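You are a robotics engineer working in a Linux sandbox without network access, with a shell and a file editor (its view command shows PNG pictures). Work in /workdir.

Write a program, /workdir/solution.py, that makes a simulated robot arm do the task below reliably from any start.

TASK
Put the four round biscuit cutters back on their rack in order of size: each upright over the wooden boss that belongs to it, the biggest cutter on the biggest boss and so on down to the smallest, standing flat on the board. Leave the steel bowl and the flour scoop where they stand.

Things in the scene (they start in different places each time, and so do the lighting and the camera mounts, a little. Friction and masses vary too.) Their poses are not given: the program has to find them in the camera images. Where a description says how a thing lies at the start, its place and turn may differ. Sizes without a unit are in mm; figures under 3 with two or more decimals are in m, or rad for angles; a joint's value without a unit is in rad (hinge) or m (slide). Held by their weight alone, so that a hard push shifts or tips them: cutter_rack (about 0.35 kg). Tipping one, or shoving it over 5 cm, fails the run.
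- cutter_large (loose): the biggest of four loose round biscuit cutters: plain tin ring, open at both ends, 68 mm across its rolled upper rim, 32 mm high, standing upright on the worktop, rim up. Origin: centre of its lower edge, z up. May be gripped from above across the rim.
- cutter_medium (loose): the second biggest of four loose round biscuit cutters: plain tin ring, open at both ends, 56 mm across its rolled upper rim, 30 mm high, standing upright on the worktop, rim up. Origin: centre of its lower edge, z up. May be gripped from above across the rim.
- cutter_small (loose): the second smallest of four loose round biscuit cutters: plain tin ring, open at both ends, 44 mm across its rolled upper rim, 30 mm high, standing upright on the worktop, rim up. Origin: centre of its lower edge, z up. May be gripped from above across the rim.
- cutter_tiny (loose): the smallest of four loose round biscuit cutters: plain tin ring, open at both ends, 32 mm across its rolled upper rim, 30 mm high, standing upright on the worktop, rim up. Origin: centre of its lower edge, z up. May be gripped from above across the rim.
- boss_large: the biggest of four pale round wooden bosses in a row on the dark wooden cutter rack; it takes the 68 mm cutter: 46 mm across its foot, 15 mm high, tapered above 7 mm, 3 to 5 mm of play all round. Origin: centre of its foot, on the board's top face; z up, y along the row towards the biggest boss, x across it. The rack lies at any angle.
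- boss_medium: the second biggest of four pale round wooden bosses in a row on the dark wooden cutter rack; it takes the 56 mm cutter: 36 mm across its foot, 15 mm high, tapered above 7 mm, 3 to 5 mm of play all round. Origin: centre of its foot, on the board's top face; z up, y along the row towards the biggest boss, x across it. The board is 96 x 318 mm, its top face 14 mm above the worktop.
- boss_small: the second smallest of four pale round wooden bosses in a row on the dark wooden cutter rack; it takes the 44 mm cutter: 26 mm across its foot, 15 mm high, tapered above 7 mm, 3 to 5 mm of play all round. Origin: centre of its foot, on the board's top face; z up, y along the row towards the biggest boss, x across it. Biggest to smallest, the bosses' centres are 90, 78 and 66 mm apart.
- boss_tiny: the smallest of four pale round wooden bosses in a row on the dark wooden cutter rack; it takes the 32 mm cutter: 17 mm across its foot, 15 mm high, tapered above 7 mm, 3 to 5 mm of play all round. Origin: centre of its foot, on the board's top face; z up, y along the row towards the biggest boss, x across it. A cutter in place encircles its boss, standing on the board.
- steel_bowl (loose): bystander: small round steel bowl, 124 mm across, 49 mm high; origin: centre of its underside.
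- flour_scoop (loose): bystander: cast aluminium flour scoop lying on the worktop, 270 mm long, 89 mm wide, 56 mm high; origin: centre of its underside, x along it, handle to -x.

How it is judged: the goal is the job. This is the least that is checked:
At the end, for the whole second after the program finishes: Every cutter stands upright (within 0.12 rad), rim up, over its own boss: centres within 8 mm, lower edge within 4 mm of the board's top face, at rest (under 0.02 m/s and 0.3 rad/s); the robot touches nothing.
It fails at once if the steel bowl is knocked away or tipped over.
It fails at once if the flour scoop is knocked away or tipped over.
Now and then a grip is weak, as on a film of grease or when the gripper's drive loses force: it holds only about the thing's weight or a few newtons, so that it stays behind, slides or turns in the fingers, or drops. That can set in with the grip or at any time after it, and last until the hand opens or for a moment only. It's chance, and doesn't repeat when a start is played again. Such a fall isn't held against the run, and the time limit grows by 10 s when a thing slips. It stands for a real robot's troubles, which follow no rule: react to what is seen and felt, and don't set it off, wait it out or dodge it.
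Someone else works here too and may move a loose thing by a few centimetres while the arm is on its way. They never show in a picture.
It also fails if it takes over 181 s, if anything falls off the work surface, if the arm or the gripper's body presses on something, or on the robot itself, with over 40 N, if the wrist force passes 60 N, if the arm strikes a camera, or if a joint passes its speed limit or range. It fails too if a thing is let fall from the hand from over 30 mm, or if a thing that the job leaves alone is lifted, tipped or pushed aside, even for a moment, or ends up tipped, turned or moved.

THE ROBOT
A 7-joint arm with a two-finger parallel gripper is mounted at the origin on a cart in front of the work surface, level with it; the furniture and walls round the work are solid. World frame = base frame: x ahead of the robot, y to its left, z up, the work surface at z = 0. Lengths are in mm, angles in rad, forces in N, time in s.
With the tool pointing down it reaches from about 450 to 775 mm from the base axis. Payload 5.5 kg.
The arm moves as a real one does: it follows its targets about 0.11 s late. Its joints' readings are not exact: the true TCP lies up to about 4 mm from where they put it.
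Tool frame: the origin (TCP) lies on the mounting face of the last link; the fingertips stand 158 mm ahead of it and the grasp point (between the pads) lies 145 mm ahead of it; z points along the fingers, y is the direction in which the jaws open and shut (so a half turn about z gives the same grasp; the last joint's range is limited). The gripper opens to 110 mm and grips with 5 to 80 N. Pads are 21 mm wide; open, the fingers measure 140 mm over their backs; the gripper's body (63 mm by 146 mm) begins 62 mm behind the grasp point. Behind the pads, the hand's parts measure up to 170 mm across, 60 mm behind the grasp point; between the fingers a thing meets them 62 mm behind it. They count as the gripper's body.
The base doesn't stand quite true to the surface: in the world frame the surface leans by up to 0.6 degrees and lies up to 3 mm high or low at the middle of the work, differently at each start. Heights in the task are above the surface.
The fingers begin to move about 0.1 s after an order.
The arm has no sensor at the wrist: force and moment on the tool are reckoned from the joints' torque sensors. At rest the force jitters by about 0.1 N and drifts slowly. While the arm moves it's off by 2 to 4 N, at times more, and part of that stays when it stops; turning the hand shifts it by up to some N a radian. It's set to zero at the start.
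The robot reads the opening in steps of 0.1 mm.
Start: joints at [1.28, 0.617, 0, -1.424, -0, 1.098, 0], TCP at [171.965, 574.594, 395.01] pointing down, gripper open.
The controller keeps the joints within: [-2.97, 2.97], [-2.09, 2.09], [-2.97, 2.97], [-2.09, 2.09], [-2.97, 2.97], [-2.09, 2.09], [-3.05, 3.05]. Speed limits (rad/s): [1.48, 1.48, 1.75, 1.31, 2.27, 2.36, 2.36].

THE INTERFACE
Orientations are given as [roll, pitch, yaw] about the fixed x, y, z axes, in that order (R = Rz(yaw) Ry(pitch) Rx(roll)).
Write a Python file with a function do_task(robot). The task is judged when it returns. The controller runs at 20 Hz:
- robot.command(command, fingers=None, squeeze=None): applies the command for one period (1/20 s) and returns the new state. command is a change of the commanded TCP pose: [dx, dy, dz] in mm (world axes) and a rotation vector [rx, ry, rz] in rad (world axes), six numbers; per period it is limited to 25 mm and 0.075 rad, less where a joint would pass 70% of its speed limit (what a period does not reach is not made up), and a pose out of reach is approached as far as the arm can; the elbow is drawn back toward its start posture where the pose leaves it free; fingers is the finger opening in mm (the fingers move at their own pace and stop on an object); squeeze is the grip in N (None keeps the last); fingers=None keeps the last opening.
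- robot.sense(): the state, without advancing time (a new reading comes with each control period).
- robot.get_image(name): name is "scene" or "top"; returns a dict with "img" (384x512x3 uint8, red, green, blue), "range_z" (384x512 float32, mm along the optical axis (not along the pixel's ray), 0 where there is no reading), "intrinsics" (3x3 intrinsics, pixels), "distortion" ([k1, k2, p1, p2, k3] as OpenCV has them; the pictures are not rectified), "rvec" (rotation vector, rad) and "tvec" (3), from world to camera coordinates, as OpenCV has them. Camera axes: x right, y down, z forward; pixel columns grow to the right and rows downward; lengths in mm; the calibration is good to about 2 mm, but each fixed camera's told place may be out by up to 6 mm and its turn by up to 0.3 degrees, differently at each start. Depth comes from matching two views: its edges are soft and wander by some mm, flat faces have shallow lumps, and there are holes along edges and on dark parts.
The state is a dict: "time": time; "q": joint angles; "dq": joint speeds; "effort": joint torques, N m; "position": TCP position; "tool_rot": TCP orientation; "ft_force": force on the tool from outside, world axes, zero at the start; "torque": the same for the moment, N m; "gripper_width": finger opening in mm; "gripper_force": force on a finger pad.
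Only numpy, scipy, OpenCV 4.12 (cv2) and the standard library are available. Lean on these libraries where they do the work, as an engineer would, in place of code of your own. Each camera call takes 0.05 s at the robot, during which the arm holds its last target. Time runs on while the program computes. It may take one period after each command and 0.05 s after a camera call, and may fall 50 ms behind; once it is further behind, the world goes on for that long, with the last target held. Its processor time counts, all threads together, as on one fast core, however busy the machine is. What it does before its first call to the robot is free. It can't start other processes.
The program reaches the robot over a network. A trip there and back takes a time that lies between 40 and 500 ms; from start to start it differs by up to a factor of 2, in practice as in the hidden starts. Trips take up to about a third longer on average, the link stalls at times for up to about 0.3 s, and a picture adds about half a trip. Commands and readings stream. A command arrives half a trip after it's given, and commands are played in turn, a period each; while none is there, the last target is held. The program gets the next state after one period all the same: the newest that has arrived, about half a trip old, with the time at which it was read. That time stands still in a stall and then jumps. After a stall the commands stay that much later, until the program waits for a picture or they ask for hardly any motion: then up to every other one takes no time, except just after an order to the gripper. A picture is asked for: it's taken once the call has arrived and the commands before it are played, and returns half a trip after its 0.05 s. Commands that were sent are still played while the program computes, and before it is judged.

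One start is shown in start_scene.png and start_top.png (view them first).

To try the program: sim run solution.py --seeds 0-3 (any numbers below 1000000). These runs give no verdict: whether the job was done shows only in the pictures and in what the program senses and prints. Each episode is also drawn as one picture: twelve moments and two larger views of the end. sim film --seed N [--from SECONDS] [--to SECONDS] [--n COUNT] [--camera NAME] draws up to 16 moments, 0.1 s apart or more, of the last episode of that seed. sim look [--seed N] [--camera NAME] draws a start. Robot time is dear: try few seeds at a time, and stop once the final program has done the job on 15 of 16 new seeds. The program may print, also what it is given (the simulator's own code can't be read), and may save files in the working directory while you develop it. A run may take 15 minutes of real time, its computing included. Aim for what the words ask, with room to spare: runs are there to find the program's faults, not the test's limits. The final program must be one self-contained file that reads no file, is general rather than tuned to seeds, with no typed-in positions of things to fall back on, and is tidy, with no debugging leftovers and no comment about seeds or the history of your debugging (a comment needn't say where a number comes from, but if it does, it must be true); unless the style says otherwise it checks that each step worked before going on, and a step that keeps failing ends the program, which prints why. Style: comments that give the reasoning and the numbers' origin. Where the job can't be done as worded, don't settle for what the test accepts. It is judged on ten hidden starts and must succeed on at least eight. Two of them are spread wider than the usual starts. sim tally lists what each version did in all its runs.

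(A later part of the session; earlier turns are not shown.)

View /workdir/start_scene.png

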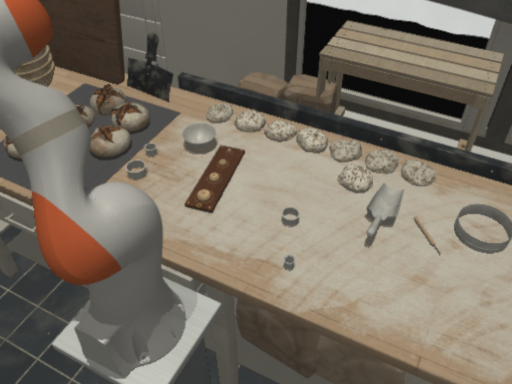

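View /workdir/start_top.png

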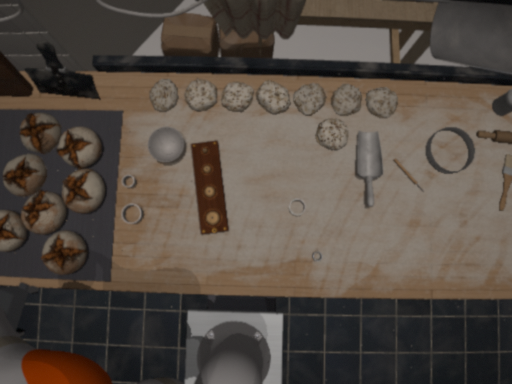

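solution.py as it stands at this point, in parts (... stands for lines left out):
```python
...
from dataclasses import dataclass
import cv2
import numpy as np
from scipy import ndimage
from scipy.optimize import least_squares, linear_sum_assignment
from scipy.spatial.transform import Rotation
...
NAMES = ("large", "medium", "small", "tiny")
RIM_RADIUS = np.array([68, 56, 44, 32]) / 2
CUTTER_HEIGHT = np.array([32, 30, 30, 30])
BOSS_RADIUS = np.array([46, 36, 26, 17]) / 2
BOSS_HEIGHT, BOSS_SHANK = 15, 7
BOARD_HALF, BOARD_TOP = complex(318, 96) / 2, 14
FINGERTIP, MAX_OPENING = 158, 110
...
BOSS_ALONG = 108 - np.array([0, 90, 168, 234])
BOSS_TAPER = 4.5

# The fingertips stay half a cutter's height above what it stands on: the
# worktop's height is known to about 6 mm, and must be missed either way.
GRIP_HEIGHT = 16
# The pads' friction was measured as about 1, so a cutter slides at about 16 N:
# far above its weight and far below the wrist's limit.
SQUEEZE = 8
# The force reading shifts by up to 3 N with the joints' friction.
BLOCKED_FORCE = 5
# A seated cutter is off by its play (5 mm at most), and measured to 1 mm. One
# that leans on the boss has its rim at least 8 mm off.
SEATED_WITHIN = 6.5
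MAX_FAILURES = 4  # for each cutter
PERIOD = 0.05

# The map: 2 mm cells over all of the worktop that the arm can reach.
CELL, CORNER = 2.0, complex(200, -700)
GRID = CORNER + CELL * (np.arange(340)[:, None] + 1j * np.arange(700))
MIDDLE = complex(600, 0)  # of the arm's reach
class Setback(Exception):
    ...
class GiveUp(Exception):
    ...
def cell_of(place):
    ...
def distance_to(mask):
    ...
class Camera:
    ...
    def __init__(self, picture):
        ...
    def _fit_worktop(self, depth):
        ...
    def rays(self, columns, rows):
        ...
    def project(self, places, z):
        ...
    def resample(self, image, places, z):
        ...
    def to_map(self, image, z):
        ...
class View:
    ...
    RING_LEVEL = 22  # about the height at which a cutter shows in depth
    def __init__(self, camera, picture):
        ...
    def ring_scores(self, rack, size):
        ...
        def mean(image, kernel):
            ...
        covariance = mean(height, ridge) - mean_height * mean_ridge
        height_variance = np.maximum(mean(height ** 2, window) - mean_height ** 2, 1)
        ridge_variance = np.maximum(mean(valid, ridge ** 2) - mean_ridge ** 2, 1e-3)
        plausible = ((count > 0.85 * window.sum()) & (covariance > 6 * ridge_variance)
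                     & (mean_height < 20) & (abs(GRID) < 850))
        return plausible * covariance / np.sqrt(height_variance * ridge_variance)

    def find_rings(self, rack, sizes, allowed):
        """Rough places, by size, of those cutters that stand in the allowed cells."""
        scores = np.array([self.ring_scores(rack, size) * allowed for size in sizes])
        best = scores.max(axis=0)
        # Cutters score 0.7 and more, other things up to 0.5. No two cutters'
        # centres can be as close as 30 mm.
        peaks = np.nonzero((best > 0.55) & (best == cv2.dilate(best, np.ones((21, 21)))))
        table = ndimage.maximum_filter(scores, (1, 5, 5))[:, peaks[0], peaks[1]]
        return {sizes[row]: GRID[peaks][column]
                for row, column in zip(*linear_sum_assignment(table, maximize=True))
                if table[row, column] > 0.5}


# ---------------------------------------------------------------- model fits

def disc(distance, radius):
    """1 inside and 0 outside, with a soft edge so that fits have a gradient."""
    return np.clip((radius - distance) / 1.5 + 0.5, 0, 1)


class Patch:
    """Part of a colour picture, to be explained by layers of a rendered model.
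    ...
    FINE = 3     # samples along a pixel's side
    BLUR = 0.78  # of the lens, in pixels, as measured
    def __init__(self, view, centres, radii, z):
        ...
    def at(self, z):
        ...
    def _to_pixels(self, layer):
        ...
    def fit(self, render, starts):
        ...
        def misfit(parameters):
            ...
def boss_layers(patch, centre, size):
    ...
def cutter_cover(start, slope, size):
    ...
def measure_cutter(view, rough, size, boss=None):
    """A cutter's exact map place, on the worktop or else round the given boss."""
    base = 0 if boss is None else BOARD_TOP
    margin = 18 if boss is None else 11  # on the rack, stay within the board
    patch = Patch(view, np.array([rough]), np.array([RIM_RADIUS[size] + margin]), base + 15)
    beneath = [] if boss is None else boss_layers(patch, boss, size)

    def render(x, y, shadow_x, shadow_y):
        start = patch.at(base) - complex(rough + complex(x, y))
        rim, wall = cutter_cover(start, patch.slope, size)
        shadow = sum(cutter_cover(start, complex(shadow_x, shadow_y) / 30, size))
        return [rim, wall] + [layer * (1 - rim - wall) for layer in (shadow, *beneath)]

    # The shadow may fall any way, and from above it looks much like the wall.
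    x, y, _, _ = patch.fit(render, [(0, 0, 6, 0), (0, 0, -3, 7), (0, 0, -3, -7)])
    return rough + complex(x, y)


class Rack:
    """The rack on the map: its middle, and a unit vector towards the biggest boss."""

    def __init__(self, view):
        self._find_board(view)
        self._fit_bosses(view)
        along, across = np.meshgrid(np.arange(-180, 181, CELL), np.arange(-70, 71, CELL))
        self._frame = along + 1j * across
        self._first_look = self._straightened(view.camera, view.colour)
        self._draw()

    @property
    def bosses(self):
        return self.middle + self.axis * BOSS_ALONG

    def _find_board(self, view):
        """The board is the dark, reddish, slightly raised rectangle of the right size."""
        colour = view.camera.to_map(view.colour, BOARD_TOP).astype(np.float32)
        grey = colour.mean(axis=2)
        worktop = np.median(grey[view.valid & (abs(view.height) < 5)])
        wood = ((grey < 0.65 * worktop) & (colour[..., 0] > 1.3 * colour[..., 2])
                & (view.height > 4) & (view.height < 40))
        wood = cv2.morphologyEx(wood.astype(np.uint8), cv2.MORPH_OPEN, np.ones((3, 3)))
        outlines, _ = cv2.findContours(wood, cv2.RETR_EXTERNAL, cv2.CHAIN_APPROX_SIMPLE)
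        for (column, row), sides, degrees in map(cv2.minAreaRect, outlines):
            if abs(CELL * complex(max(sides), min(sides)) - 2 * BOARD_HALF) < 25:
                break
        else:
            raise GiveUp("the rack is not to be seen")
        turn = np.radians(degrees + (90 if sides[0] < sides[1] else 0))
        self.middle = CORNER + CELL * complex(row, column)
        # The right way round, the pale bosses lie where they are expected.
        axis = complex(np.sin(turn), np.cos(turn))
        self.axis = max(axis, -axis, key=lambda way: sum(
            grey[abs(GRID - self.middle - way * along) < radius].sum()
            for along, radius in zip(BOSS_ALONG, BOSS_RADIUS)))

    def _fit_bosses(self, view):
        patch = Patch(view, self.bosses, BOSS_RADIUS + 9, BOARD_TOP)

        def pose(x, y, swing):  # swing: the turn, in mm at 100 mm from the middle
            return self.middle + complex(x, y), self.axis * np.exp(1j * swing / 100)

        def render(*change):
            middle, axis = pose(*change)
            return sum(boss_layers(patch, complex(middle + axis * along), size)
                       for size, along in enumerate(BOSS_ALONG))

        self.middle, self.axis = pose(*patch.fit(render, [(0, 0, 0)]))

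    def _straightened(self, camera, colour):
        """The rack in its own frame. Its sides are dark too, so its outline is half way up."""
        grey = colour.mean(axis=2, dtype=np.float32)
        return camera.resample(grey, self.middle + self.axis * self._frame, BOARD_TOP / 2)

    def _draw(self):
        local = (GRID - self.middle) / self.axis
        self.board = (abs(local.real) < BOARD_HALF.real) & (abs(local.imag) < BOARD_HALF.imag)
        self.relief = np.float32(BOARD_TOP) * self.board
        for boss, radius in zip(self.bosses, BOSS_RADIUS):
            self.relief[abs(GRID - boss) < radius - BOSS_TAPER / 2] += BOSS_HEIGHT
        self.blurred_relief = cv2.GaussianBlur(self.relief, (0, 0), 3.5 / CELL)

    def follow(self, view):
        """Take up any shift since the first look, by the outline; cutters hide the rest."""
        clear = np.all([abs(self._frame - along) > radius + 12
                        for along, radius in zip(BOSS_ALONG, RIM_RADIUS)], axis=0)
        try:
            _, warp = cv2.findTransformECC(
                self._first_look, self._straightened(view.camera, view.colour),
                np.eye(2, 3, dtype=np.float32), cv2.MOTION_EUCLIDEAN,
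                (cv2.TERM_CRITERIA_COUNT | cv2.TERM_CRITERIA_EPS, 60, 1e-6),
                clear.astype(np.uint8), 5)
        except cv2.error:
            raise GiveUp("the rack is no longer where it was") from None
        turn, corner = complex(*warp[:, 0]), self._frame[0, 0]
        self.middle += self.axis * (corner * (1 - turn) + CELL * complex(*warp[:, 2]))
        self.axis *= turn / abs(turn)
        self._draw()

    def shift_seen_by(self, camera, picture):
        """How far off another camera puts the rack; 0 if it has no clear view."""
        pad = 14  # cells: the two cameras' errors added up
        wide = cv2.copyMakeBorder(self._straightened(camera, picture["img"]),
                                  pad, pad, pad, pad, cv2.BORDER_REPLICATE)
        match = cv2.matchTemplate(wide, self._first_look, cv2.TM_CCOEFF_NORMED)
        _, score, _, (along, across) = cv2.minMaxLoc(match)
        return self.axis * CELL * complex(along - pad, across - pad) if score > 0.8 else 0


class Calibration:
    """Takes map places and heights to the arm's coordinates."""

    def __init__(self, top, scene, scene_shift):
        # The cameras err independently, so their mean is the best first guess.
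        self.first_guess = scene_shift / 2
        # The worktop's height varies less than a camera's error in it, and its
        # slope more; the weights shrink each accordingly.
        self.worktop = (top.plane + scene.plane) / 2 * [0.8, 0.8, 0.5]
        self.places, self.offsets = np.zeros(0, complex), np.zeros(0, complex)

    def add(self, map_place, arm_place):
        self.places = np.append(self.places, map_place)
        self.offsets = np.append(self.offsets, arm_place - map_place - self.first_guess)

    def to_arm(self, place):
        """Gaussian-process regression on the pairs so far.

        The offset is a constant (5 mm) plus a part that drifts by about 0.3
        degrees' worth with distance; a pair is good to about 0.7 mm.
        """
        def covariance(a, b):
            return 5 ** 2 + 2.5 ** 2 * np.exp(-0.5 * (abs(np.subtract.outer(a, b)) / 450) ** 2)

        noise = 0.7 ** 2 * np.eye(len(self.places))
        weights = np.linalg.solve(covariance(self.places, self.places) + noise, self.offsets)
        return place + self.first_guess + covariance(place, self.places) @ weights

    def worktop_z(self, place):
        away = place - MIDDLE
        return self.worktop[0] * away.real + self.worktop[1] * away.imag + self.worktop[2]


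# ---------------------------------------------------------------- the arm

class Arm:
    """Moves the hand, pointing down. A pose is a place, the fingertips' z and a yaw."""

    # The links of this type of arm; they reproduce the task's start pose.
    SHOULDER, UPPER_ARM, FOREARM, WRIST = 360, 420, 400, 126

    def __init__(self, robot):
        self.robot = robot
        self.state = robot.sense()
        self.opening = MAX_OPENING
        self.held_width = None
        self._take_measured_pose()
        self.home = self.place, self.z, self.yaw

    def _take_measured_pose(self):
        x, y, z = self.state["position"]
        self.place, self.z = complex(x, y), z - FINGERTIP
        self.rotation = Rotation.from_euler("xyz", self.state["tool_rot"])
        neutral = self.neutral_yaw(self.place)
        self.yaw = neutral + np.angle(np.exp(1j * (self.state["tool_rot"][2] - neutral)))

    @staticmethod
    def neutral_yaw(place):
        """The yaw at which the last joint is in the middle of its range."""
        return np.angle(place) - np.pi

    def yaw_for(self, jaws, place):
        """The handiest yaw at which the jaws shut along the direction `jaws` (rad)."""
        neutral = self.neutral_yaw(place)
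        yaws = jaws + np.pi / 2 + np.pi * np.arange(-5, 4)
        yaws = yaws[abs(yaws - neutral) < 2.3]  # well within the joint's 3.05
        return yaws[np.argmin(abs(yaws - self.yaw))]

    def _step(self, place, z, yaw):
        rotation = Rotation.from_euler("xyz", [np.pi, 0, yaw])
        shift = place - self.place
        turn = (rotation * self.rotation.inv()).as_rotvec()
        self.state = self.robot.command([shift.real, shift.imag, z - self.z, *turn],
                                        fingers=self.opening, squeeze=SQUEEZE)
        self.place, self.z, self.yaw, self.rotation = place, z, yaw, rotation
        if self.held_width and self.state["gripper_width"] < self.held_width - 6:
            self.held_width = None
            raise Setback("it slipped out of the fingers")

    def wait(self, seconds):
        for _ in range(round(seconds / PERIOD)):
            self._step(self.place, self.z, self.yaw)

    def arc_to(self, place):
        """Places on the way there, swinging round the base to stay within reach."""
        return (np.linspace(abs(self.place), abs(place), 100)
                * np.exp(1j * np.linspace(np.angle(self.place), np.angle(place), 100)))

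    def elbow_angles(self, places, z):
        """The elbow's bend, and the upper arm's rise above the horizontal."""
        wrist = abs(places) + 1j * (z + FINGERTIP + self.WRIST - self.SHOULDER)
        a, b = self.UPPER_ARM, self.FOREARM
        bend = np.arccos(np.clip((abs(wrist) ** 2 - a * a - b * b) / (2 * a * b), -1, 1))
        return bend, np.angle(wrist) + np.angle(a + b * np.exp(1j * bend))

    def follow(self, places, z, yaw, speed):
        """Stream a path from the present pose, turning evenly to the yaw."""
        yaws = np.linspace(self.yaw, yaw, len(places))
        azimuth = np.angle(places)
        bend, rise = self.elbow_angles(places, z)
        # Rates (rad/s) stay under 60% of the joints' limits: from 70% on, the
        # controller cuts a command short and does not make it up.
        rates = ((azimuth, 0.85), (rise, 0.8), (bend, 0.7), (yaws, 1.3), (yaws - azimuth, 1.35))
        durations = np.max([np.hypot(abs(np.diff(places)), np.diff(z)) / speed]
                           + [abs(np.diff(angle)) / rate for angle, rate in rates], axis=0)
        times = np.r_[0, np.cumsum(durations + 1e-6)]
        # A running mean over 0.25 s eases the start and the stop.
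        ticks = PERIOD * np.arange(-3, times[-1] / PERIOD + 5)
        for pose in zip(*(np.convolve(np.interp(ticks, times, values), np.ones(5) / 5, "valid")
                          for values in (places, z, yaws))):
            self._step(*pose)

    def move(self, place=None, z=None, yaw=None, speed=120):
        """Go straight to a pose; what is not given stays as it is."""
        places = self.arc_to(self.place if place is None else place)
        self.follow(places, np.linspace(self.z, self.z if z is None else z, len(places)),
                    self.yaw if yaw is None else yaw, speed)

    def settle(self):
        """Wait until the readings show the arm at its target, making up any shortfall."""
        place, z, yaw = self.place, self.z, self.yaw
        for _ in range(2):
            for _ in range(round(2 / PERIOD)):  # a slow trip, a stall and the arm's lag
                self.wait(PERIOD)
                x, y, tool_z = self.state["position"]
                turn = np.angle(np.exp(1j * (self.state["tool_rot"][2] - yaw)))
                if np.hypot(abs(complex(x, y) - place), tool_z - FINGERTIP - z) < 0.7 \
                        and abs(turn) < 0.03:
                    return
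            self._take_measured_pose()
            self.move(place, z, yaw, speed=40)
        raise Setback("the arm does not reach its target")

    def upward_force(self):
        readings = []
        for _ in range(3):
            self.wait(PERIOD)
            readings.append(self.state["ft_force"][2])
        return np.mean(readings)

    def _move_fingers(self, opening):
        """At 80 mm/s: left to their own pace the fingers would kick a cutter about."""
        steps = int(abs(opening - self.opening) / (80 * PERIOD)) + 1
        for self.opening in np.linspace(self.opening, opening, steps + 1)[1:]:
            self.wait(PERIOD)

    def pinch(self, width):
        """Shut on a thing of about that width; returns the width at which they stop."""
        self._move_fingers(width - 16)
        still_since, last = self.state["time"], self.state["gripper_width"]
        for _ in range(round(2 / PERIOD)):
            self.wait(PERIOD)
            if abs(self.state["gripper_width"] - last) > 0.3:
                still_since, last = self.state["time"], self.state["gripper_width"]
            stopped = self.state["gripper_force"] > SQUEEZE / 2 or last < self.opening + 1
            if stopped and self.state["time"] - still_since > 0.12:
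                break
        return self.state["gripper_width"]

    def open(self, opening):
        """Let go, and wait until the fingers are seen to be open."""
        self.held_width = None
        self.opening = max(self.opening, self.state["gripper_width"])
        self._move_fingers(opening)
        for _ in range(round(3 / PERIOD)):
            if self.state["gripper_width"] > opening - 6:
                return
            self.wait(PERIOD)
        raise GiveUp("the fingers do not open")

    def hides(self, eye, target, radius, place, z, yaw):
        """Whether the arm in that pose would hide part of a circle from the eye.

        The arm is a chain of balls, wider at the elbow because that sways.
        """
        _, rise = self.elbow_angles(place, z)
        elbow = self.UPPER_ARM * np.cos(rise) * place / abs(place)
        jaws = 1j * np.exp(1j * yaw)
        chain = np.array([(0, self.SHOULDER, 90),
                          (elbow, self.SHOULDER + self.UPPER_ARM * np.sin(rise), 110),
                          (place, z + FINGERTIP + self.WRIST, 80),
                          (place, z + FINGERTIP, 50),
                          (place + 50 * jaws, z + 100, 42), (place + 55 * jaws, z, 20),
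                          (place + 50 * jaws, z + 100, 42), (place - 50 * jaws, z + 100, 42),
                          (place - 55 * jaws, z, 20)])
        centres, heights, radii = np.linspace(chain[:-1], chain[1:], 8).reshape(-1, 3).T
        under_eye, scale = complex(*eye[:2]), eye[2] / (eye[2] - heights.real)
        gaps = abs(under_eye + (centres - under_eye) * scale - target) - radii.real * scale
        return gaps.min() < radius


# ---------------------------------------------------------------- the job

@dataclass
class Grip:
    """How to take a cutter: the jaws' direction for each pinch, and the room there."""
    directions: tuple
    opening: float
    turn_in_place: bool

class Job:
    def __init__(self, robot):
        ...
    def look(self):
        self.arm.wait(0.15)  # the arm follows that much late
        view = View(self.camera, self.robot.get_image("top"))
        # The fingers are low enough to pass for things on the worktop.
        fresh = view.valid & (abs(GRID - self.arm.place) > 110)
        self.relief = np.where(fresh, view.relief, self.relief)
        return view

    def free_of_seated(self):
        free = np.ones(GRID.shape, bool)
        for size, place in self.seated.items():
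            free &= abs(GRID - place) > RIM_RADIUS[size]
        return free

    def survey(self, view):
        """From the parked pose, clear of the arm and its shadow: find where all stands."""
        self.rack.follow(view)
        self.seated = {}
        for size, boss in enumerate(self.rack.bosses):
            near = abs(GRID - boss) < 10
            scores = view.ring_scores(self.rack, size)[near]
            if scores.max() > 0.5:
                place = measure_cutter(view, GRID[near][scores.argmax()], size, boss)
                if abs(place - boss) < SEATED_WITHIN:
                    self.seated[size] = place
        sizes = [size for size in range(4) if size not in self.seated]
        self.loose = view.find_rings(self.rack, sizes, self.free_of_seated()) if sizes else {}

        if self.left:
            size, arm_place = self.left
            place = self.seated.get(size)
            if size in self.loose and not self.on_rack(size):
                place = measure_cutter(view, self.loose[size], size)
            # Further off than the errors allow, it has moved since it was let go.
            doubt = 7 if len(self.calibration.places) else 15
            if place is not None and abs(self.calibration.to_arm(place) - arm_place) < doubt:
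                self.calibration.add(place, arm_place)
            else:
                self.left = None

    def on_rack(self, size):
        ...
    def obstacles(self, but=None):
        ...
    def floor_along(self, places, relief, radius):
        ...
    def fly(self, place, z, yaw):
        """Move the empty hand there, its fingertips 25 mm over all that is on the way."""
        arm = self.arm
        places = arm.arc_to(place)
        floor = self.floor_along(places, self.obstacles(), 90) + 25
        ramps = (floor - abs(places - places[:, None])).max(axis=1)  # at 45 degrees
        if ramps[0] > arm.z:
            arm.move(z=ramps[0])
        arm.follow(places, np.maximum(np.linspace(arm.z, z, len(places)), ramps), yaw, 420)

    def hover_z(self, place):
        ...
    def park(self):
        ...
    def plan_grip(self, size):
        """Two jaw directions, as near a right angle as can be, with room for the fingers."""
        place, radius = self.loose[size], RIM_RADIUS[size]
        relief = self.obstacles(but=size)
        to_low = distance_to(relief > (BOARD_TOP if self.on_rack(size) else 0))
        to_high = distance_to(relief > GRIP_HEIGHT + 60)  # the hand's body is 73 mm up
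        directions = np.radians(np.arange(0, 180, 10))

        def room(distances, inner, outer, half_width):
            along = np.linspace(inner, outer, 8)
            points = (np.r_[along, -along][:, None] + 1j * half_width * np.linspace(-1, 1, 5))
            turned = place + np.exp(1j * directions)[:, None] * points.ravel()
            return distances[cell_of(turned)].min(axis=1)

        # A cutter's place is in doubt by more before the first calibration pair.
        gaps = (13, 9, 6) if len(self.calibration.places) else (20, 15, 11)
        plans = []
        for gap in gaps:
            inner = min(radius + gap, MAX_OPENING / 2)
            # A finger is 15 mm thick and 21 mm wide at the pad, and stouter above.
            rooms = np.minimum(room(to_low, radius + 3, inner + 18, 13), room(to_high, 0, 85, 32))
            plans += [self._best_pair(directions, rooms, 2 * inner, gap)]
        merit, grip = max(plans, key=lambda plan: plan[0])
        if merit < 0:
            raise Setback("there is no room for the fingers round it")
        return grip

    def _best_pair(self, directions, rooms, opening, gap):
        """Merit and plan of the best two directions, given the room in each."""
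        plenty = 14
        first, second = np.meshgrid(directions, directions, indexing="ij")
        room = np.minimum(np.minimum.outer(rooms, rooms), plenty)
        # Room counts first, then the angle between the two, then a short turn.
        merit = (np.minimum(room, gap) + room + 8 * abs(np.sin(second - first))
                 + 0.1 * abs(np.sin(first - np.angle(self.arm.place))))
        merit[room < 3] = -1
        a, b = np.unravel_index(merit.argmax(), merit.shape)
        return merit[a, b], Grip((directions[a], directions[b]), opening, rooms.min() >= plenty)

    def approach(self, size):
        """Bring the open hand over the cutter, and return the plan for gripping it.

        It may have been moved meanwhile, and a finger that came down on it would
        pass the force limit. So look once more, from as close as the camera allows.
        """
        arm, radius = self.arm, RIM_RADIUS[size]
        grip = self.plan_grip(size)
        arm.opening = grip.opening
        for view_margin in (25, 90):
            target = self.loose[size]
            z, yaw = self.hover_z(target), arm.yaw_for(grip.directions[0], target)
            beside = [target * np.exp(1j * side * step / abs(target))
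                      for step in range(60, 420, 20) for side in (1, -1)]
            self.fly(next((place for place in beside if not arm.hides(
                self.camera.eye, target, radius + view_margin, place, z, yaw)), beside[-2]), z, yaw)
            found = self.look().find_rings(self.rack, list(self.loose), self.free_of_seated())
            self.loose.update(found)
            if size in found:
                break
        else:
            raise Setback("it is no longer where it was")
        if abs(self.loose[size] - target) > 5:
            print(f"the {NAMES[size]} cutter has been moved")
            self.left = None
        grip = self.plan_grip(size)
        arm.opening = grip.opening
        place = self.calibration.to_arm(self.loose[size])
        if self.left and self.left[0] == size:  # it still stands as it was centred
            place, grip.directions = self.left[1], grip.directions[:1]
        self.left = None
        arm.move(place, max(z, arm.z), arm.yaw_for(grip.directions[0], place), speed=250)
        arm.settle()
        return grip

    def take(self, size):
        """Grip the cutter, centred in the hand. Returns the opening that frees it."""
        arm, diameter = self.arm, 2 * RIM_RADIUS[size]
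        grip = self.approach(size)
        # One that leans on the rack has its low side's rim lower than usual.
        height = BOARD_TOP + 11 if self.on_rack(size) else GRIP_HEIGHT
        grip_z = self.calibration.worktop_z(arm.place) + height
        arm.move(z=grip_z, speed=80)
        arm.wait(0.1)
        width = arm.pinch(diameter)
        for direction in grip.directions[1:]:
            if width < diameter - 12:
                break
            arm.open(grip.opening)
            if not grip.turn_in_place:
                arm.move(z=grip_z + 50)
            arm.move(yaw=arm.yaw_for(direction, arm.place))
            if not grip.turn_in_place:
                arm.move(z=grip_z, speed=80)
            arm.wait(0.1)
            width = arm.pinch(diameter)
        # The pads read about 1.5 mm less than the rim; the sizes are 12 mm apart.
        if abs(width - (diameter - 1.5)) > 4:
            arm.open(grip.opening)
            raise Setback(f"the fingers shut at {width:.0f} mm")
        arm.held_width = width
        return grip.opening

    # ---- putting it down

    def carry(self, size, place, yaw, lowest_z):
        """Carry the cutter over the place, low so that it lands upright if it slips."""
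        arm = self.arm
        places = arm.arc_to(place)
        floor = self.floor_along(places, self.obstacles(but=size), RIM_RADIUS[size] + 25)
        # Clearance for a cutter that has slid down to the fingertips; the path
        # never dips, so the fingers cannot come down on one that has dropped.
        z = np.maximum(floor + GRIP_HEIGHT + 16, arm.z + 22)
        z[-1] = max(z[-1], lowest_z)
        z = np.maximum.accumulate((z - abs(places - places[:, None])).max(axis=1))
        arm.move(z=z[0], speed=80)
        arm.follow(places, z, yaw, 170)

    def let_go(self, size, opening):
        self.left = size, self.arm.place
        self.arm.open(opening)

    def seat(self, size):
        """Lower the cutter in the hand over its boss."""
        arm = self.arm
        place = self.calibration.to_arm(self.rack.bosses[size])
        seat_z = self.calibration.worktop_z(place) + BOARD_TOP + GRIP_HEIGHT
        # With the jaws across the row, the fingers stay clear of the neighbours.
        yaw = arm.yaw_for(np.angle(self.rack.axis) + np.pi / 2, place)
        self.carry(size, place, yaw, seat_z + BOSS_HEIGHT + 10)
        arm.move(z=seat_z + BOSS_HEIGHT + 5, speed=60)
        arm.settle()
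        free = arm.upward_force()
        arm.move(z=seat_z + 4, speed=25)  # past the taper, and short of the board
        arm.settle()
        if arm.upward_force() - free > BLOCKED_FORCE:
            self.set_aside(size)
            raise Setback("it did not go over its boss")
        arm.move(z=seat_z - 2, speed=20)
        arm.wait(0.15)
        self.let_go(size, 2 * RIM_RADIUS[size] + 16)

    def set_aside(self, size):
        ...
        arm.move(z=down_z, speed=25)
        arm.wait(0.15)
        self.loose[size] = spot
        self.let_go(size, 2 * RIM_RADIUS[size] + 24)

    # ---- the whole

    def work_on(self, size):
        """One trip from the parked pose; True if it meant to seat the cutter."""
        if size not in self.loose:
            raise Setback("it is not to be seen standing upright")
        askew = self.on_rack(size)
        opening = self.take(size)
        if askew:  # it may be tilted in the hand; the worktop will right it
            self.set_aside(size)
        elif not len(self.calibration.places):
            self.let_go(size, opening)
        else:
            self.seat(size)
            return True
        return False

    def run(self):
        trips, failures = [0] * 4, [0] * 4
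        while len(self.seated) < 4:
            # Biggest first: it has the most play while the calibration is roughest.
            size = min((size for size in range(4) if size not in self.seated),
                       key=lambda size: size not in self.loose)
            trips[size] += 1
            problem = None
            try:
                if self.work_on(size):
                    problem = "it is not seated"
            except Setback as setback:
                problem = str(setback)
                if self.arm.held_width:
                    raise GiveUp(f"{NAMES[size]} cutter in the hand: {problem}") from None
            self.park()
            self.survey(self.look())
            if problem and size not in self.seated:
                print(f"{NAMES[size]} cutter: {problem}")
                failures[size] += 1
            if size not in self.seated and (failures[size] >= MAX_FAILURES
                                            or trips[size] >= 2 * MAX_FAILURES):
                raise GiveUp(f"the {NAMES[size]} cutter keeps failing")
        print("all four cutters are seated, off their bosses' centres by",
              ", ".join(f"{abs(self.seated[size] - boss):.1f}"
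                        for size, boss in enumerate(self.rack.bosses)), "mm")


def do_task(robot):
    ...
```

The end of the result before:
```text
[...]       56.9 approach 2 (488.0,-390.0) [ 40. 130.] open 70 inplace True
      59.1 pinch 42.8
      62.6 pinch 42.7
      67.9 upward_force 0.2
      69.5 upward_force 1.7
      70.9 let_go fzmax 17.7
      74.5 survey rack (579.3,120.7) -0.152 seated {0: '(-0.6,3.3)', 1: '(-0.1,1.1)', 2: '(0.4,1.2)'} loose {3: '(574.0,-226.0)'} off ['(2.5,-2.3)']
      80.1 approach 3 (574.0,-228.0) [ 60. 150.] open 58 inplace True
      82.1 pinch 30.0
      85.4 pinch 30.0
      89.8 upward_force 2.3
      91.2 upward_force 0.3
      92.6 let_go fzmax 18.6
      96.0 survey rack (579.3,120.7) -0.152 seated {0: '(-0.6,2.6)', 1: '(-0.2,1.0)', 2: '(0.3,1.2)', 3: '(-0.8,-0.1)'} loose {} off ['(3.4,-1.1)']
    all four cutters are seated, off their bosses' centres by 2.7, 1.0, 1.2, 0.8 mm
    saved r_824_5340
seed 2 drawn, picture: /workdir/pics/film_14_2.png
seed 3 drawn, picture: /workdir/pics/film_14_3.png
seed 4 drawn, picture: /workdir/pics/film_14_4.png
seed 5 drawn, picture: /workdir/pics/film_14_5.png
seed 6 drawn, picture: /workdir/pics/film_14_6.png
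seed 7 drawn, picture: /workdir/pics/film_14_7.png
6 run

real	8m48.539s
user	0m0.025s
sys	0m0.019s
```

```bash
cd /workdir; python3 - <<'E'
import pickle,numpy as np
np.set_printoptions(precision=0,suppress=True)
for n,t,c in(('r_508_5414',5.0,(642,-314,15)),('r_607_5366',3.1,(640,286,15))):
    log,pics=pickle.load(open('data/%s.pkl'%n,'rb')); print([round(p[1],1) for p in pics[:4]])
    for l in log[:170:4]:
        s=l[2]
        if abs(s['time']-t)<1.7: p=s['position']-[0,0,145]; print('%.2f'%s['time'],p,round(np.linalg.norm(p-c)),round(np.linalg.norm((p-c)[:2])))
E
```

```text
[0.4, 1.0, 6.1, 22.3]
3.46 [474. 419. 201.] 774 752
3.67 [535. 353. 189.] 697 675
3.87 [581. 288. 178.] 626 605
4.08 [622. 211. 166.] 547 526
4.27 [650. 137. 156.] 472 451
4.45 [668.  63. 146.] 399 377
4.67 [678. -27. 134.] 313 289
4.88 [ 677. -114.  123.] 230 203
5.08 [ 665. -199.  112.] 152 117
5.26 [ 646. -270.  102.] 98 44
6.44 [ 581. -417.   91.] 142 120
6.65 [ 581. -417.   91.] 142 120
[0.3, 0.8, 4.0, 17.3]
1.86 [172. 575. 250.] 598 550
2.06 [172. 575. 250.] 598 550
2.23 [173. 575. 250.] 597 549
2.45 [209. 571. 236.] 562 516
2.67 [290. 555. 206.] 481 442
2.87 [365. 530. 177.] 402 368
3.04 [427. 500. 153.] 332 302
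3.27 [503. 452. 124.] 242 215
4.19 [593. 374.  83.] 121 100
4.39 [593. 374.  83.] 121 100
4.57 [593. 373.  83.] 120 99
4.78 [601. 359.  83.] 107 82
```

```bash
cd /workdir; cp solution.py v1.py; python3 - <<'E'
s=open('solution.py').read()
def rep(a,b):
    global s
    assert s.count(a)==1,(s.count(a),a); s=s.replace(a,b)
def between(a,b,new):
    global s
    i=s.index(a); j=s.index(b,i); s=s[:i]+new+s[j:]

between("    def find_rings(","\n\n# ---------------------------------------------------------------- model fits",'''    def find_cutters(self, rack):
        """Rough places, by size, of the cutters that are in view and stand upright."""
        scores = np.array([self.ring_scores(rack, size) for size in range(4)])
        best = scores.max(axis=0)
        # Cutters score about 0.8; other things, and cutters of the next size, up
        # to about 0.5. No two cutters' centres can be as close as 30 mm.
        peaks = np.nonzero((best > 0.5) & (best == cv2.dilate(best, np.ones((21, 21)))))
        gains = np.maximum(ndimage.maximum_filter(scores, (1, 5, 5))[:, *peaks] - 0.5, 0)
        return {int(size): GRID[peaks][peak]
                for size, peak in zip(*linear_sum_assignment(gains, maximize=True))
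                if gains[size, peak] > 0}
'''.replace("[:, *peaks]","[:, peaks[0], peaks[1]]").replace("gains = np.maximum(ndimage.maximum_filter(scores, (1, 5, 5))[:, peaks[0], peaks[1]] - 0.5, 0)","at_peaks = ndimage.maximum_filter(scores, (1, 5, 5))[:, peaks[0], peaks[1]]\n        gains = np.maximum(at_peaks - 0.5, 0)"))

between("class Arm:","    @staticmethod\n    def neutral_yaw",'''def arc(start, end, count=100):
    """Places from start to end, swinging round the base so as to stay within reach."""
    return (np.linspace(abs(start), abs(end), count)
            * np.exp(1j * np.linspace(np.angle(start), np.angle(end), count)))


def ramped(places, z):
    """The lowest heights, at least z, that rise and fall at 45 degrees at most."""
    return (z - abs(places - places[:, None])).max(axis=1)


class Arm:
    """Moves the hand, pointing down. A pose is the fingertips' place and z, and a yaw."""

    # The links of this type of arm; they reproduce the task's start pose.
    SHOULDER, UPPER_ARM, FOREARM, WRIST = 360, 420, 400, 126
    # The wrist's distance from the base axis: the elbow's limit is at 412 mm,
    # and the arm is straight at 820 mm.
    REACH = 420, 785

    def __init__(self, robot):
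        self.robot = robot
        self.state = robot.sense()
        self.opening = MAX_OPENING
        self.held_width = None
        self._take_measured_pose()
        self.home = self.place, self.z, self.yaw

    def _take_measured_pose(self):
        self.tcp = np.array(self.state["position"])
        self.rotation = Rotation.from_euler("xyz", self.state["tool_rot"])
        x, y, self.z = self.tcp + self.rotation.apply([0, 0, FINGERTIP])
        self.place = complex(x, y)
        neutral = self.neutral_yaw(self.place)
        self.yaw = neutral + np.angle(np.exp(1j * (self.state["tool_rot"][2] - neutral)))

''')
between("    def _step(","        if self.held_width and",'''    def _step(self, place, z, yaw):
        # Just beyond the wrist's reach, the hand leans a little to get there.
        beyond = np.clip(abs(place), *self.REACH) - abs(place)
        lean = 1j * place / abs(place) * beyond / (self.WRIST + FINGERTIP)
        rotation = (Rotation.from_rotvec([lean.real, lean.imag, 0])
                    * Rotation.from_euler("xyz", [np.pi, 0, yaw]))
        tcp = [place.real, place.imag, z] - rotation.apply([0, 0, FINGERTIP])
        command = np.r_[tcp - self.tcp, (rotation * self.rotation.inv()).as_rotvec()]
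        self.state = self.robot.command(command, fingers=self.opening, squeeze=SQUEEZE)
        self.place, self.z, self.yaw, self.tcp, self.rotation = place, z, yaw, tcp, rotation
''')
between("    def arc_to(","    def elbow_angles","")
rep("wrist = abs(places) + 1j * (z + FINGERTIP + self.WRIST - self.SHOULDER)","wrist = (np.clip(abs(places), *self.REACH)\n                 + 1j * (z + FINGERTIP + self.WRIST - self.SHOULDER))")
rep("self.arc_to(self.place if place is None else place)","arc(self.place, self.place if place is None else place)")
between("                x, y, tool_z = self.state","                    return\n            self._take",'''                turn = Rotation.from_euler("xyz", self.state["tool_rot"]) * self.rotation.inv()
                if (np.linalg.norm(self.state["position"] - self.tcp) < 0.7
                        and turn.magnitude() < 0.02):
''')
rep('''    def _move_fingers(''','''    def feel_down(self, z):
        """Creep down to z; back off and return False if the fingers meet something.

        The arm gives 1 mm to about 30 N and stops half a second late, so that
        2.5 mm/s stays below the wrist's 60 N.
        """
        self.settle()
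        start, free = self.z, self.upward_force()
        for level in np.r_[np.arange(start, z, -2.5 * PERIOD), np.full(8, z)]:
            self._step(self.place, level, self.yaw)
            if self.state["ft_force"][2] - free > BLOCKED_FORCE:
                self.move(z=start + 5)
                return False
        return True

    def _move_fingers(''')
rep("BLOCKED_FORCE = 5","BLOCKED_FORCE = 4")
rep("# The force reading shifts by up to 3 N with the joints' friction.","# Between two stops on the way down, the force reading shifts by about 2 N.")
rep('''    opening: float
    turn_in_place''','''    opening: float
    room: float
    turn_in_place''')
between("    def free_of_seated","        if self.left:\n            size, arm_place",'''    def survey(self, view):
        """From the parked pose, clear of the arm and its shadow: find where all stands."""
        self.rack.follow(view)
        self.seated, self.loose = {}, view.find_cutters(self.rack)
        for size, boss in enumerate(self.rack.bosses):
            if size in self.loose and abs(self.loose[size] - boss) < 12:
                place = measure_cutter(view, self.loose[size], size, boss)
                if abs(place - boss) < SEATED_WITHIN:
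                    self.seated[size] = place
                    del self.loose[size]

''')
between("        places = arm.arc_to(place)\n        floor = self.floor_along(places, self.obstacles(), 90)","        if ramps[0]",'''        places = arc(arm.place, place)
        ramps = ramped(places, self.floor_along(places, self.obstacles(), 90) + 25)
''')
between("        # A cutter's place is in doubt by more","    def approach(",'''        first, second = np.meshgrid(directions, directions, indexing="ij")
        plenty, plans = 14, []
        # The hand's aim is in more doubt before the first calibration pair.
        for gap in (13, 9, 6) if len(self.calibration.places) else (20, 15, 11):
            inner = radius + gap
            # A finger is 15 mm thick and 21 mm wide at the pad, and stouter above.
            rooms = np.minimum(room(to_low, radius + 3, inner + 18, 13), room(to_high, 0, 85, 32))
            both = np.minimum(np.minimum.outer(rooms, rooms), plenty)
            # Room on either side of a finger and a square angle count; of equals,
            # take the first pinch across the arm, where the hand hides least.
            merit = (np.minimum(both, gap) + both + 12 * abs(np.sin(second - first))
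                     + 0.1 * abs(np.sin(first - np.angle(place))) - 20 * (both < MIN_ROOM))
            best = np.unravel_index(merit.argmax(), merit.shape)
            plans.append((merit[best], Grip((first[best], second[best]), 2 * inner,
                                            both[best], rooms.min() >= plenty)))
        return max(plans, key=lambda plan: plan[0])[1]

''')
rep("of equals,\n            # take the first pinch across the arm, where the hand hides least.","of equals,\n            # take the first pinch with the jaws across the arm's direction.")
rep("MAX_FAILURES = 4","MIN_ROOM = 3      # between a finger and other things\nMAX_FAILURES = 4")
rep('''            found = self.look().find_rings(self.rack, list(self.loose), self.free_of_seated())
            self.loose.update(found)
''','''            found = self.look().find_cutters(self.rack)
            self.loose = {other: found.get(other, place) for other, place in self.loose.items()}
''')
rep('''        if abs(self.loose[size] - target) > 5:''','''        if abs(self.loose[size] - target) > 6:  # depth alone places it to about 3 mm''')
rep('''        grip = self.plan_grip(size)
        arm.opening = grip.opening
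        place =''','''        grip = self.plan_grip(size)
        if grip.room < MIN_ROOM:
            raise Setback("there is no room for the fingers round it")
        arm.opening = grip.opening
        place =''')
rep('''        It may have been moved meanwhile, and a finger that came down on it would
        pass the force limit. So look once more, from as close as the camera allows.
''','''        It may have been moved meanwhile, so look once more on the way, from as
        close beside it as leaves the camera its view.
''')
rep('''speed=250)
        arm.settle()
        return grip
''','''speed=250)
        return grip

    def straddle(self, size):
        """Lower the open fingers to either side of the cutter, feeling past its rim."""
        arm = self.arm
        worktop = self.calibration.worktop_z(arm.place)
        rim, height = CUTTER_HEIGHT[size], GRIP_HEIGHT
        highest = rim
        if self.on_rack(size):  # it may lean, with one side up on a boss or the board
            highest, height = rim + BOARD_TOP + BOSS_HEIGHT, BOARD_TOP + 11
        arm.move(z=worktop + highest + 5, speed=80)
        if not arm.feel_down(worktop + rim - 5):
            raise Setback("a finger came down on something")
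        arm.move(z=worktop + height, speed=80)
        arm.wait(0.1)
''')
between("        # One that leans on the rack has its low","        # The pads read about",'''        self.straddle(size)
        width = arm.pinch(diameter)
        for direction in grip.directions[1:]:
            if width < diameter - 12:  # missed
                break
            arm.open(grip.opening)
            if grip.turn_in_place:
                arm.move(yaw=arm.yaw_for(direction, arm.place))
                arm.wait(0.1)
            else:
                arm.move(z=self.hover_z(arm.place))
                arm.move(yaw=arm.yaw_for(direction, arm.place))
                self.straddle(size)
            width = arm.pinch(diameter)
''')
between("    def carry(","    def let_go(",'''    def carry(self, size, place, yaw, lowest_z):
        """Carry the cutter over the place, so that it would land upright if it slipped.

        That means low, and over bare worktop for as much of the way as can be.
        """
        arm, relief = self.arm, self.obstacles(but=size)
        reach = RIM_RADIUS[size] + 25  # the fingers' backs, and some to spare
        risky = distance_to((relief > 0) | ~self.worktop) < reach

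        def cost(route):
            return abs(np.diff(route)) @ (1 + 4 * risky[cell_of(route[1:])])

        bearings = np.angle(arc(arm.place, place, 12))
        places = min((np.r_[arc(arm.place, via, 60), arc(via, place, 60)]
                      for via in np.outer(np.arange(440, 761, 20), np.exp(1j * bearings)).ravel()),
                     key=cost)
        # There is clearance for a cutter that has slid down to the fingertips, and
        # the fingertips pass above one that has dropped.
        z = self.floor_along(places, relief, reach) + 2 * GRIP_HEIGHT
        z = np.maximum(z, self.calibration.worktop_z(places) + CUTTER_HEIGHT[size] + 7)
        z[0], z[-1] = max(z[0], arm.z), max(z[-1], lowest_z)
        z = ramped(places, z)
        arm.move(z=z[0], speed=80)
        arm.follow(places, z, yaw, 170)

''')
rep("arm.move(z=seat_z + 4, speed=25)  # past the taper, and short of the board","arm.move(z=seat_z + BOSS_SHANK, speed=25)  # down the taper")
rep('''    def work_on(self, size):''','''    def choose(self, failures):
        """The next cutter: the biggest, which has most play while the calibration is rough.

        One that is hemmed in, or that keeps failing, waits for the others.
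        """
        def promise(size):
            if size not in self.loose:
                return (0,)
            return (1, -(failures[size] // 2), min(self.plan_grip(size).room, 10))

        return max((size for size in range(4) if size not in self.seated), key=promise)

    def work_on(self, size):''')
between("            # Biggest first: it has","            trips[size] += 1","            size = self.choose(failures)\n")
open('solution.py','w').write(s)
E
cat > an6.py <<'E'
import solution as S, pickle, glob, numpy as np, cv2
own=[];junk=[];cross=[]
for f in sorted(glob.glob('data/r_*')):
    log,pics=pickle.load(open(f,'rb'))
    cam=S.Camera(pics[0][2]); rack=S.Rack(S.View(cam,pics[0][2])); ns=[]
    for n,t,p in pics:
        if n!='top': continue
        v=S.View(cam,p); c=v.find_cutters(rack); sc=np.array([v.ring_scores(rack,k) for k in range(4)]); ns.append(len(c))
        m=np.ones(S.GRID.shape,bool)
        for k,p in c.items():
            near=abs(S.GRID-p)<6; a=[x[near].max() for x in sc]; own.append(a[k]); cross.append(a[k]-max(np.delete(a,k))); m&=abs(S.GRID-p)>S.RIM_RADIUS[k]+10
            if a[k]<.66: print(f,t,k,p,np.round(a,2))
        b=sc.max(0)*m; junk.append(b.max())
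        if b.max()>.48: print('junk',f,round(t),round(b.max(),2),S.GRID.ravel()[b.argmax()],sc.reshape(4,-1)[:,b.argmax()].argmax())
    print(f,ns)
for a in(own,cross,junk): print(np.percentile(a,[0,1,10,50,90,100]).round(2))
E
python3 an6.py
```

```text
data/r_508_5414.pkl [4, 3, 4, 3, 4, 3, 4, 4, 4, 4, 4]
data/r_561_5556.pkl [4, 4, 4, 4, 4, 4, 4, 4, 4, 4, 4]
data/r_584_5616.pkl [4, 4, 4, 4, 4, 4, 4, 4, 4, 4, 4]
data/r_595_5460.pkl [4, 4, 4, 4, 4, 4, 4, 4, 4, 4, 4]
junk data/r_607_5366.pkl 33 0.5 (626-536j) 3
junk data/r_607_5366.pkl 35 0.51 (628-538j) 3
junk data/r_607_5366.pkl 73 0.5 (626-534j) 3
data/r_607_5366.pkl [4, 3, 4, 3, 4, 4, 4, 4, 4, 4, 4]
data/r_619_5244.pkl 75.9083 1 (652+52j) [ 0.41  0.59  0.   -0.  ]
data/r_619_5244.pkl [4, 4, 4, 4, 4, 4, 4, 3, 4, 4, 4]
junk data/r_824_5340.pkl 4 0.49 (584-530j) 3
junk data/r_824_5340.pkl 17 0.52 (588-532j) 3
junk data/r_824_5340.pkl 54 0.49 (588-532j) 3
junk data/r_824_5340.pkl 74 0.48 (592-534j) 3
data/r_824_5340.pkl [4, 4, 4, 4, 4, 4, 4, 4, 4, 4, 4]
data/r_896_5323.pkl [4, 4, 4, 4, 4, 4, 4, 3, 4, 4, 4]
[0.59 0.7  0.74 0.8  0.85 0.89]
[0.15 0.19 0.35 0.79 0.85 0.89]
[0.34 0.34 0.4  0.43 0.47 0.52]
```

```bash
cd /workdir; python3 - <<'E'
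s=open('solution.py').read()
def rep(a,b):
    global s
    assert s.count(a)==1,(s.count(a),a); s=s.replace(a,b)
i=s.index("        scores = np.array([self.ring_scores"); j=s.index("        return {int(size)")
s=s[:i]+'''        # Cutters score 0.7 and more, other things up to about 0.5. On the rack its
        # wandering edges cost some score, and there is nothing else to mistake.
        needed = np.where(distance_to(rack.board) < 20, 0.48, 0.58)
        excess = np.array([self.ring_scores(rack, size) - needed for size in range(4)])
        best = excess.max(axis=0)
        # Peaks within 20 mm of each other are the same cutter.
        peaks = np.nonzero((best > 0) & (best == cv2.dilate(best, np.ones((21, 21)))))
        gains = np.maximum(ndimage.maximum_filter(excess, (1, 5, 5))[:, peaks[0], peaks[1]], 0)
'''+s[j:]
open('solution.py','w').write(s)
E
cat > inj.py <<'E'

_cnt={}
def _once(k):
    _cnt[k]=_cnt.get(k,0)+1; return _cnt[k]==1
_st=Job.straddle
def _straddle(s,size):
    if 'rim' in INJ and size==INJ['rim'] and _once('rim'):
        a=s.arm; a.move(a.place+1j*np.exp(1j*a.yaw)*(a.opening/2-RIM_RADIUS[size]+7)); print('INJECT rim')
    _st(s,size)
Job.straddle=_straddle
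_ca=Job.carry
def _carry(s,size,place,yaw,low):
    if INJ.get('miss',(9,))[0]==size and _once('miss'): place+=INJ['miss'][1]*s.rack.axis; print('INJECT miss')
    _W.drop=None
    if size in INJ.get('drop',{}) and _once(('drop',size)): _W.drop=(place,INJ['drop'][size],2*RIM_RADIUS[size])
    _ca(s,size,place,yaw,low)
Job.carry=_carry
_cm=_R.command
def _command(s,c,**k):
    d=getattr(s,'drop',None)
    if d and abs(complex(*s.log[-1][2]['position'][:2])-d[0])<d[1]: s.n=4; s.w=d[2]+3; s.drop=None; print('INJECT drop',s.log[-1][2]['time'])
    if getattr(s,'n',0)>0: s.n-=1; k['fingers']=s.w
    return _cm(s,c,**k)
_R.command=_command
E
mk(){ (cat solution.py dbg_tail.py; echo "INJ=$2"; cat inj.py) > $1; }
mk ia.py "{'rim':0,'drop':{3:220}}"; mk ib.py "{'miss':(1,12j)}";  mk ic.py "{'drop':{2:105}}"
(sim run ia.py --seeds 2 > ia.log; sim run ib.py --seeds 3 > ib.log; sim run ic.py --seeds 7 > ic.log); cat ia.log ib.log ic.log | cut -c1-220
```

```text
seed 2: ran (177.18 s, 5.22 s of it while the program computed)
  peaks (forces smoothed over 0.04 s; joint_speed as a share of its limit): {'wrist_N': 18.51, 'joint_speed': 0.51}; upsets: ['cutter_large was moved 19 mm at 4.4 s']
  printed:
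       1.4 survey rack (594.1,65.0) -0.995 seated {} loose {0: '(642.0,-314.0)', 1: '(642.0,292.0)', 2: '(478.0,-338.0)', 3: '(468.0,314.0)'} off [] guess (-5.2,2.6)[0.0037 0.0079 1.678 ]
    the large cutter has been moved
       6.6 approach 0 (658.0,-324.0) [ 50. 130.] open 108 inplace False
    INJECT rim
       8.5 upward_force 0.9
      15.8 survey rack (594.1,65.0) -0.995 seated {} loose {0: '(656.0,-324.0)', 1: '(644.0,294.0)', 2: '(476.0,-336.0)', 3: '(470.0,314.0)'} off [] guess (-5.2,2.6)[0.0037 0.0079 1.678 ]
    large cutter: a finger came down on something
      21.2 approach 0 (658.0,-322.0) [ 50. 130.] open 108 inplace False
      22.6 upward_force 0.4
      28.7 pinch 66.8
      33.2 upward_force 1.6
      39.5 pinch 66.8
      40.6 let_go fzmax 1.5
      45.5 survey rack (594.1,65.0) -0.995 seated {} loose {0: '(658.0,-314.0)', 1: '(644.0,294.0)', 2: '(478.0,-336.0)', 3: '(466.0,314.0)'} off ['(-0.6,-7.6)']
      50.5 approach 0 (660.0,-316.0) [50.] open 94 inplace False
      51.9 upward_force 0.4
      57.7 pinch 66.8
      61.6 upward_force 1.1
      63.0 upward_force -0.3
      64.5 let_go fzmax 18.1
      68.4 survey rack (594.1,65.0) -0.995 seated {0: '(-2.7,-0.4)'} loose {1: '(644.0,294.0)', 2: '(478.0,-336.0)', 3: '(466.0,314.0)'} off ['(2.2,-6.8)']
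      71.6 approach 1 (644.0,292.0) [120.  30.] open 82 inplace False
      73.1 upward_force 2.1
      79.1 pinch 54.7
      83.4 upward_force 0.4
      89.4 pinch 54.9
      93.3 upward_force 0.4
      94.5 upward_force 1.7
      96.2 let_go fzmax 18.5
     100.5 survey rack (594.1,64.9) -0.995 seated {0: '(-1.9,-0.3)', 1: '(0.9,0.5)'} loose {2: '(478.0,-338.0)', 3: '(470.0,314.0)'} off ['(1.2,-7.0)']
     105.5 approach 2 (478.0,-338.0) [ 50. 140.] open 70 inplace True
     107.0 upward_force 1.2
     112.9 pinch 42.8
     116.5 pinch 42.9
     121.7 upward_force 1.1
     123.1 upward_force 0.1
     124.8 let_go fzmax 18.5
     128.6 survey rack (594.1,64.9) -0.995 seated {0: '(-2.0,-0.2)', 1: '(0.9,0.5)', 2: '(0.3,0.1)'} loose {3: '(468.0,314.0)'} off ['(1.4,-6.8)']
     131.2 approach 3 (466.0,314.0) [120.  30.] open 58 inplace True
     132.5 upward_force 0.4
     138.5 pinch 29.6
     142.1 pinch 29.6
    INJECT drop 142.1083
     145.2 upward_force 1.1
     146.7 upward_force 16.7
     151.5 let_go fzmax 18.3
     155.3 survey rack (594.1,64.9) -0.995 seated {0: '(-1.8,-0.4)', 1: '(0.9,0.5)', 2: '(0.3,0.0)'} loose {3: '(474.0,252.0)'} off ['(2.7,-6.3)']
    tiny cutter: it did not go over its boss
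     158.0 approach 3 (474.0,254.0) [120.] open 58 inplace True
     159.3 upward_force 0.6
     165.2 pinch 29.6
     168.4 upward_force 1.1
     169.8 upward_force -0.1
     171.4 let_go fzmax 19.2
     175.6 survey rack (594.1,64.9) -0.995 seated {0: '(-1.9,-0.4)', 1: '(0.9,0.5)', 2: '(0.3,0.1)', 3: '(-0.0,0.2)'} loose {} off ['(2.1,-6.8)']
    all four cutters are seated, off their bosses' centres by 2.0, 1.0, 0.3, 0.2 mm
    saved r_508_5414
seed 2 drawn, picture: /workdir/pics/film_15_2.png
1 run
seed 3: ran (116.89 s, 4.36 s of it while the program computed)
  peaks (forces smoothed over 0.04 s; joint_speed as a share of its limit): {'wrist_N': 16.48, 'joint_speed': 0.59}; upsets: ['cutter_large was moved 25 mm at 2.8 s']
  printed:
       1.5 survey rack (470.2,21.9) 2.086 seated {} loose {0: '(640.0,286.0)', 1: '(316.0,362.0)', 2: '(418.0,-206.0)', 3: '(548.0,-314.0)'} off [] guess (-1.0,1.7)[ 8.700e-03  4.000e-04 -5.093e-01]
    the large cutter has been moved
       4.4 approach 0 (628.0,306.0) [120.  30.] open 108 inplace True
       5.8 upward_force 0.4
      11.9 pinch 66.9
      15.7 pinch 67.0
      16.8 let_go fzmax -0.4
      20.6 survey rack (470.2,21.9) 2.086 seated {} loose {0: '(624.0,306.0)', 1: '(316.0,362.0)', 2: '(416.0,-206.0)', 3: '(548.0,-310.0)'} off ['(2.8,0.2)']
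      23.6 approach 0 (624.0,308.0) [120.] open 94 inplace True
      25.1 upward_force 0.1
      31.0 pinch 66.9
      34.6 upward_force -0.7
      35.7 upward_force -0.0
      37.2 let_go fzmax 6.9
      40.5 survey rack (470.2,21.9) 2.085 seated {0: '(-0.2,-0.7)'} loose {1: '(316.0,362.0)', 2: '(416.0,-204.0)', 3: '(546.0,-312.0)'} off ['(2.8,0.9)']
      43.1 approach 1 (318.0,360.0) [140.  50.] open 82 inplace True
      44.3 upward_force -0.1
      50.2 pinch 54.4
      53.6 pinch 54.7
    INJECT miss
      58.1 upward_force -0.1
      59.4 upward_force 0.1
      60.9 let_go fzmax 10.3
      64.9 survey rack (464.6,20.1) 2.095 seated {0: '(0.3,-0.5)', 1: '(-3.2,-3.2)'} loose {2: '(416.0,-206.0)', 3: '(546.0,-310.0)'} off ['(1.3,-0.0)']
      69.8 approach 2 (418.0,-204.0) [ 60. 150.] open 70 inplace True
      71.0 upward_force 0.3
      76.9 pinch 42.7
      80.2 pinch 42.9
      83.2 upward_force -1.5
      84.5 upward_force 0.1
      86.0 let_go fzmax 16.1
      90.1 survey rack (464.7,20.0) 2.095 seated {0: '(0.5,-0.1)', 1: '(-3.9,-4.0)', 2: '(0.1,0.8)'} loose {3: '(546.0,-312.0)'} off ['(1.4,-0.4)']
      94.8 approach 3 (548.0,-314.0) [ 60. 150.] open 58 inplace True
      96.0 upward_force 0.3
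     101.9 pinch 30.5
     105.2 pinch 30.5
     108.3 upward_force 0.6
     109.7 upward_force -1.8
     111.3 let_go fzmax 15.4
     115.4 survey rack (464.7,20.0) 2.095 seated {0: '(0.5,-0.1)', 1: '(-3.3,-3.0)', 2: '(0.1,0.8)', 3: '(-0.1,-0.5)'} loose {} off ['(1.3,0.1)']
    all four cutters are seated, off their bosses' centres by 0.5, 4.5, 0.8, 0.5 mm
    saved r_607_5366
seed 3 drawn, picture: /workdir/pics/film_16_3.png
1 run
seed 7: ran (142.37 s, 4.86 s of it while the program computed)
  peaks (forces smoothed over 0.04 s; joint_speed as a share of its limit): {'wrist_N': 17.39, 'joint_speed': 0.54}
  printed:
       1.5 survey rack (579.2,120.7) -0.152 seated {} loose {0: '(322.0,282.0)', 1: '(576.0,342.0)', 2: '(486.0,-388.0)', 3: '(574.0,-226.0)'} off [] guess (-2.1,-0.7)[0.0065 0.008  2.118 ]
       4.2 approach 0 (322.0,282.0) [130.  40.] open 108 inplace True
       5.4 upward_force 1.4
      11.4 pinch 67.0
      15.3 pinch 66.8
      16.4 let_go fzmax 0.3
      20.0 survey rack (579.2,120.7) -0.153 seated {} loose {0: '(320.0,284.0)', 1: '(574.0,342.0)', 2: '(488.0,-390.0)', 3: '(574.0,-226.0)'} off ['(2.8,1.4)']
      22.8 approach 0 (320.0,284.0) [130.] open 94 inplace True
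      24.0 upward_force -0.1
      28.3 survey rack (579.2,120.7) -0.152 seated {} loose {0: '(318.0,284.0)', 1: '(576.0,342.0)', 2: '(488.0,-390.0)', 3: '(576.0,-228.0)'} off ['(2.8,1.4)']
    large cutter: a finger came down on something
      31.0 approach 0 (322.0,282.0) [130.  40.] open 94 inplace True
      32.2 upward_force 2.6
      38.0 pinch 67.0
      41.3 pinch 67.0
      45.5 survey rack (579.2,120.7) -0.152 seated {} loose {0: '(318.0,280.0)', 1: '(576.0,342.0)', 2: '(488.0,-388.0)', 3: '(574.0,-228.0)'} off ['(2.8,1.4)']
    large cutter: it slipped out of the fingers
      48.2 approach 1 (574.0,342.0) [120.  30.] open 82 inplace True
      49.9 upward_force 1.8
      55.8 pinch 54.8
      59.1 pinch 54.7
      62.3 upward_force 1.6
      63.6 upward_force 1.3
      65.2 let_go fzmax 17.7
      68.7 survey rack (579.2,120.7) -0.152 seated {1: '(-0.8,3.6)'} loose {0: '(318.0,282.0)', 2: '(488.0,-390.0)', 3: '(574.0,-226.0)'} off ['(3.4,-2.3)']
      73.5 approach 2 (488.0,-390.0) [ 50. 140.] open 70 inplace True
      75.0 upward_force 1.3
      80.8 pinch 42.9
      84.0 pinch 42.8
    INJECT drop 87.85
      91.7 survey rack (579.2,120.7) -0.152 seated {1: '(-0.7,3.2)', 2: '(1.5,2.2)'} loose {0: '(316.0,282.0)', 3: '(576.0,-226.0)'} off ['(3.4,-2.3)']
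      96.2 approach 3 (576.0,-226.0) [ 70. 160.] open 58 inplace True
      97.5 upward_force 1.5
     103.3 pinch 30.5
     106.6 pinch 30.5
     110.8 upward_force 1.8
     112.0 upward_force 1.2
     113.5 let_go fzmax 18.5
     116.9 survey rack (579.2,120.7) -0.152 seated {1: '(-0.8,3.6)', 2: '(1.5,2.1)', 3: '(0.2,0.0)'} loose {0: '(316.0,280.0)'} off ['(3.0,-0.7)']
     119.6 approach 0 (316.0,282.0) [130.  40.] open 94 inplace True
     120.8 upward_force 0.6
     126.6 pinch 67.0
     129.8 pinch 66.8
     134.3 upward_force -0.6
     135.5 upward_force 0.9
     136.9 let_go fzmax 18.6
     140.9 survey rack (579.2,120.7) -0.152 seated {0: '(0.0,0.4)', 1: '(-0.7,3.6)', 2: '(1.4,2.0)', 3: '(0.2,0.1)'} loose {} off ['(3.4,-2.8)']
    all four cutters are seated, off their bosses' centres by 0.4, 3.7, 2.5, 0.3 mm
    saved r_824_5340
seed 7 drawn, picture: /workdir/pics/film_17_7.png
1 run
```

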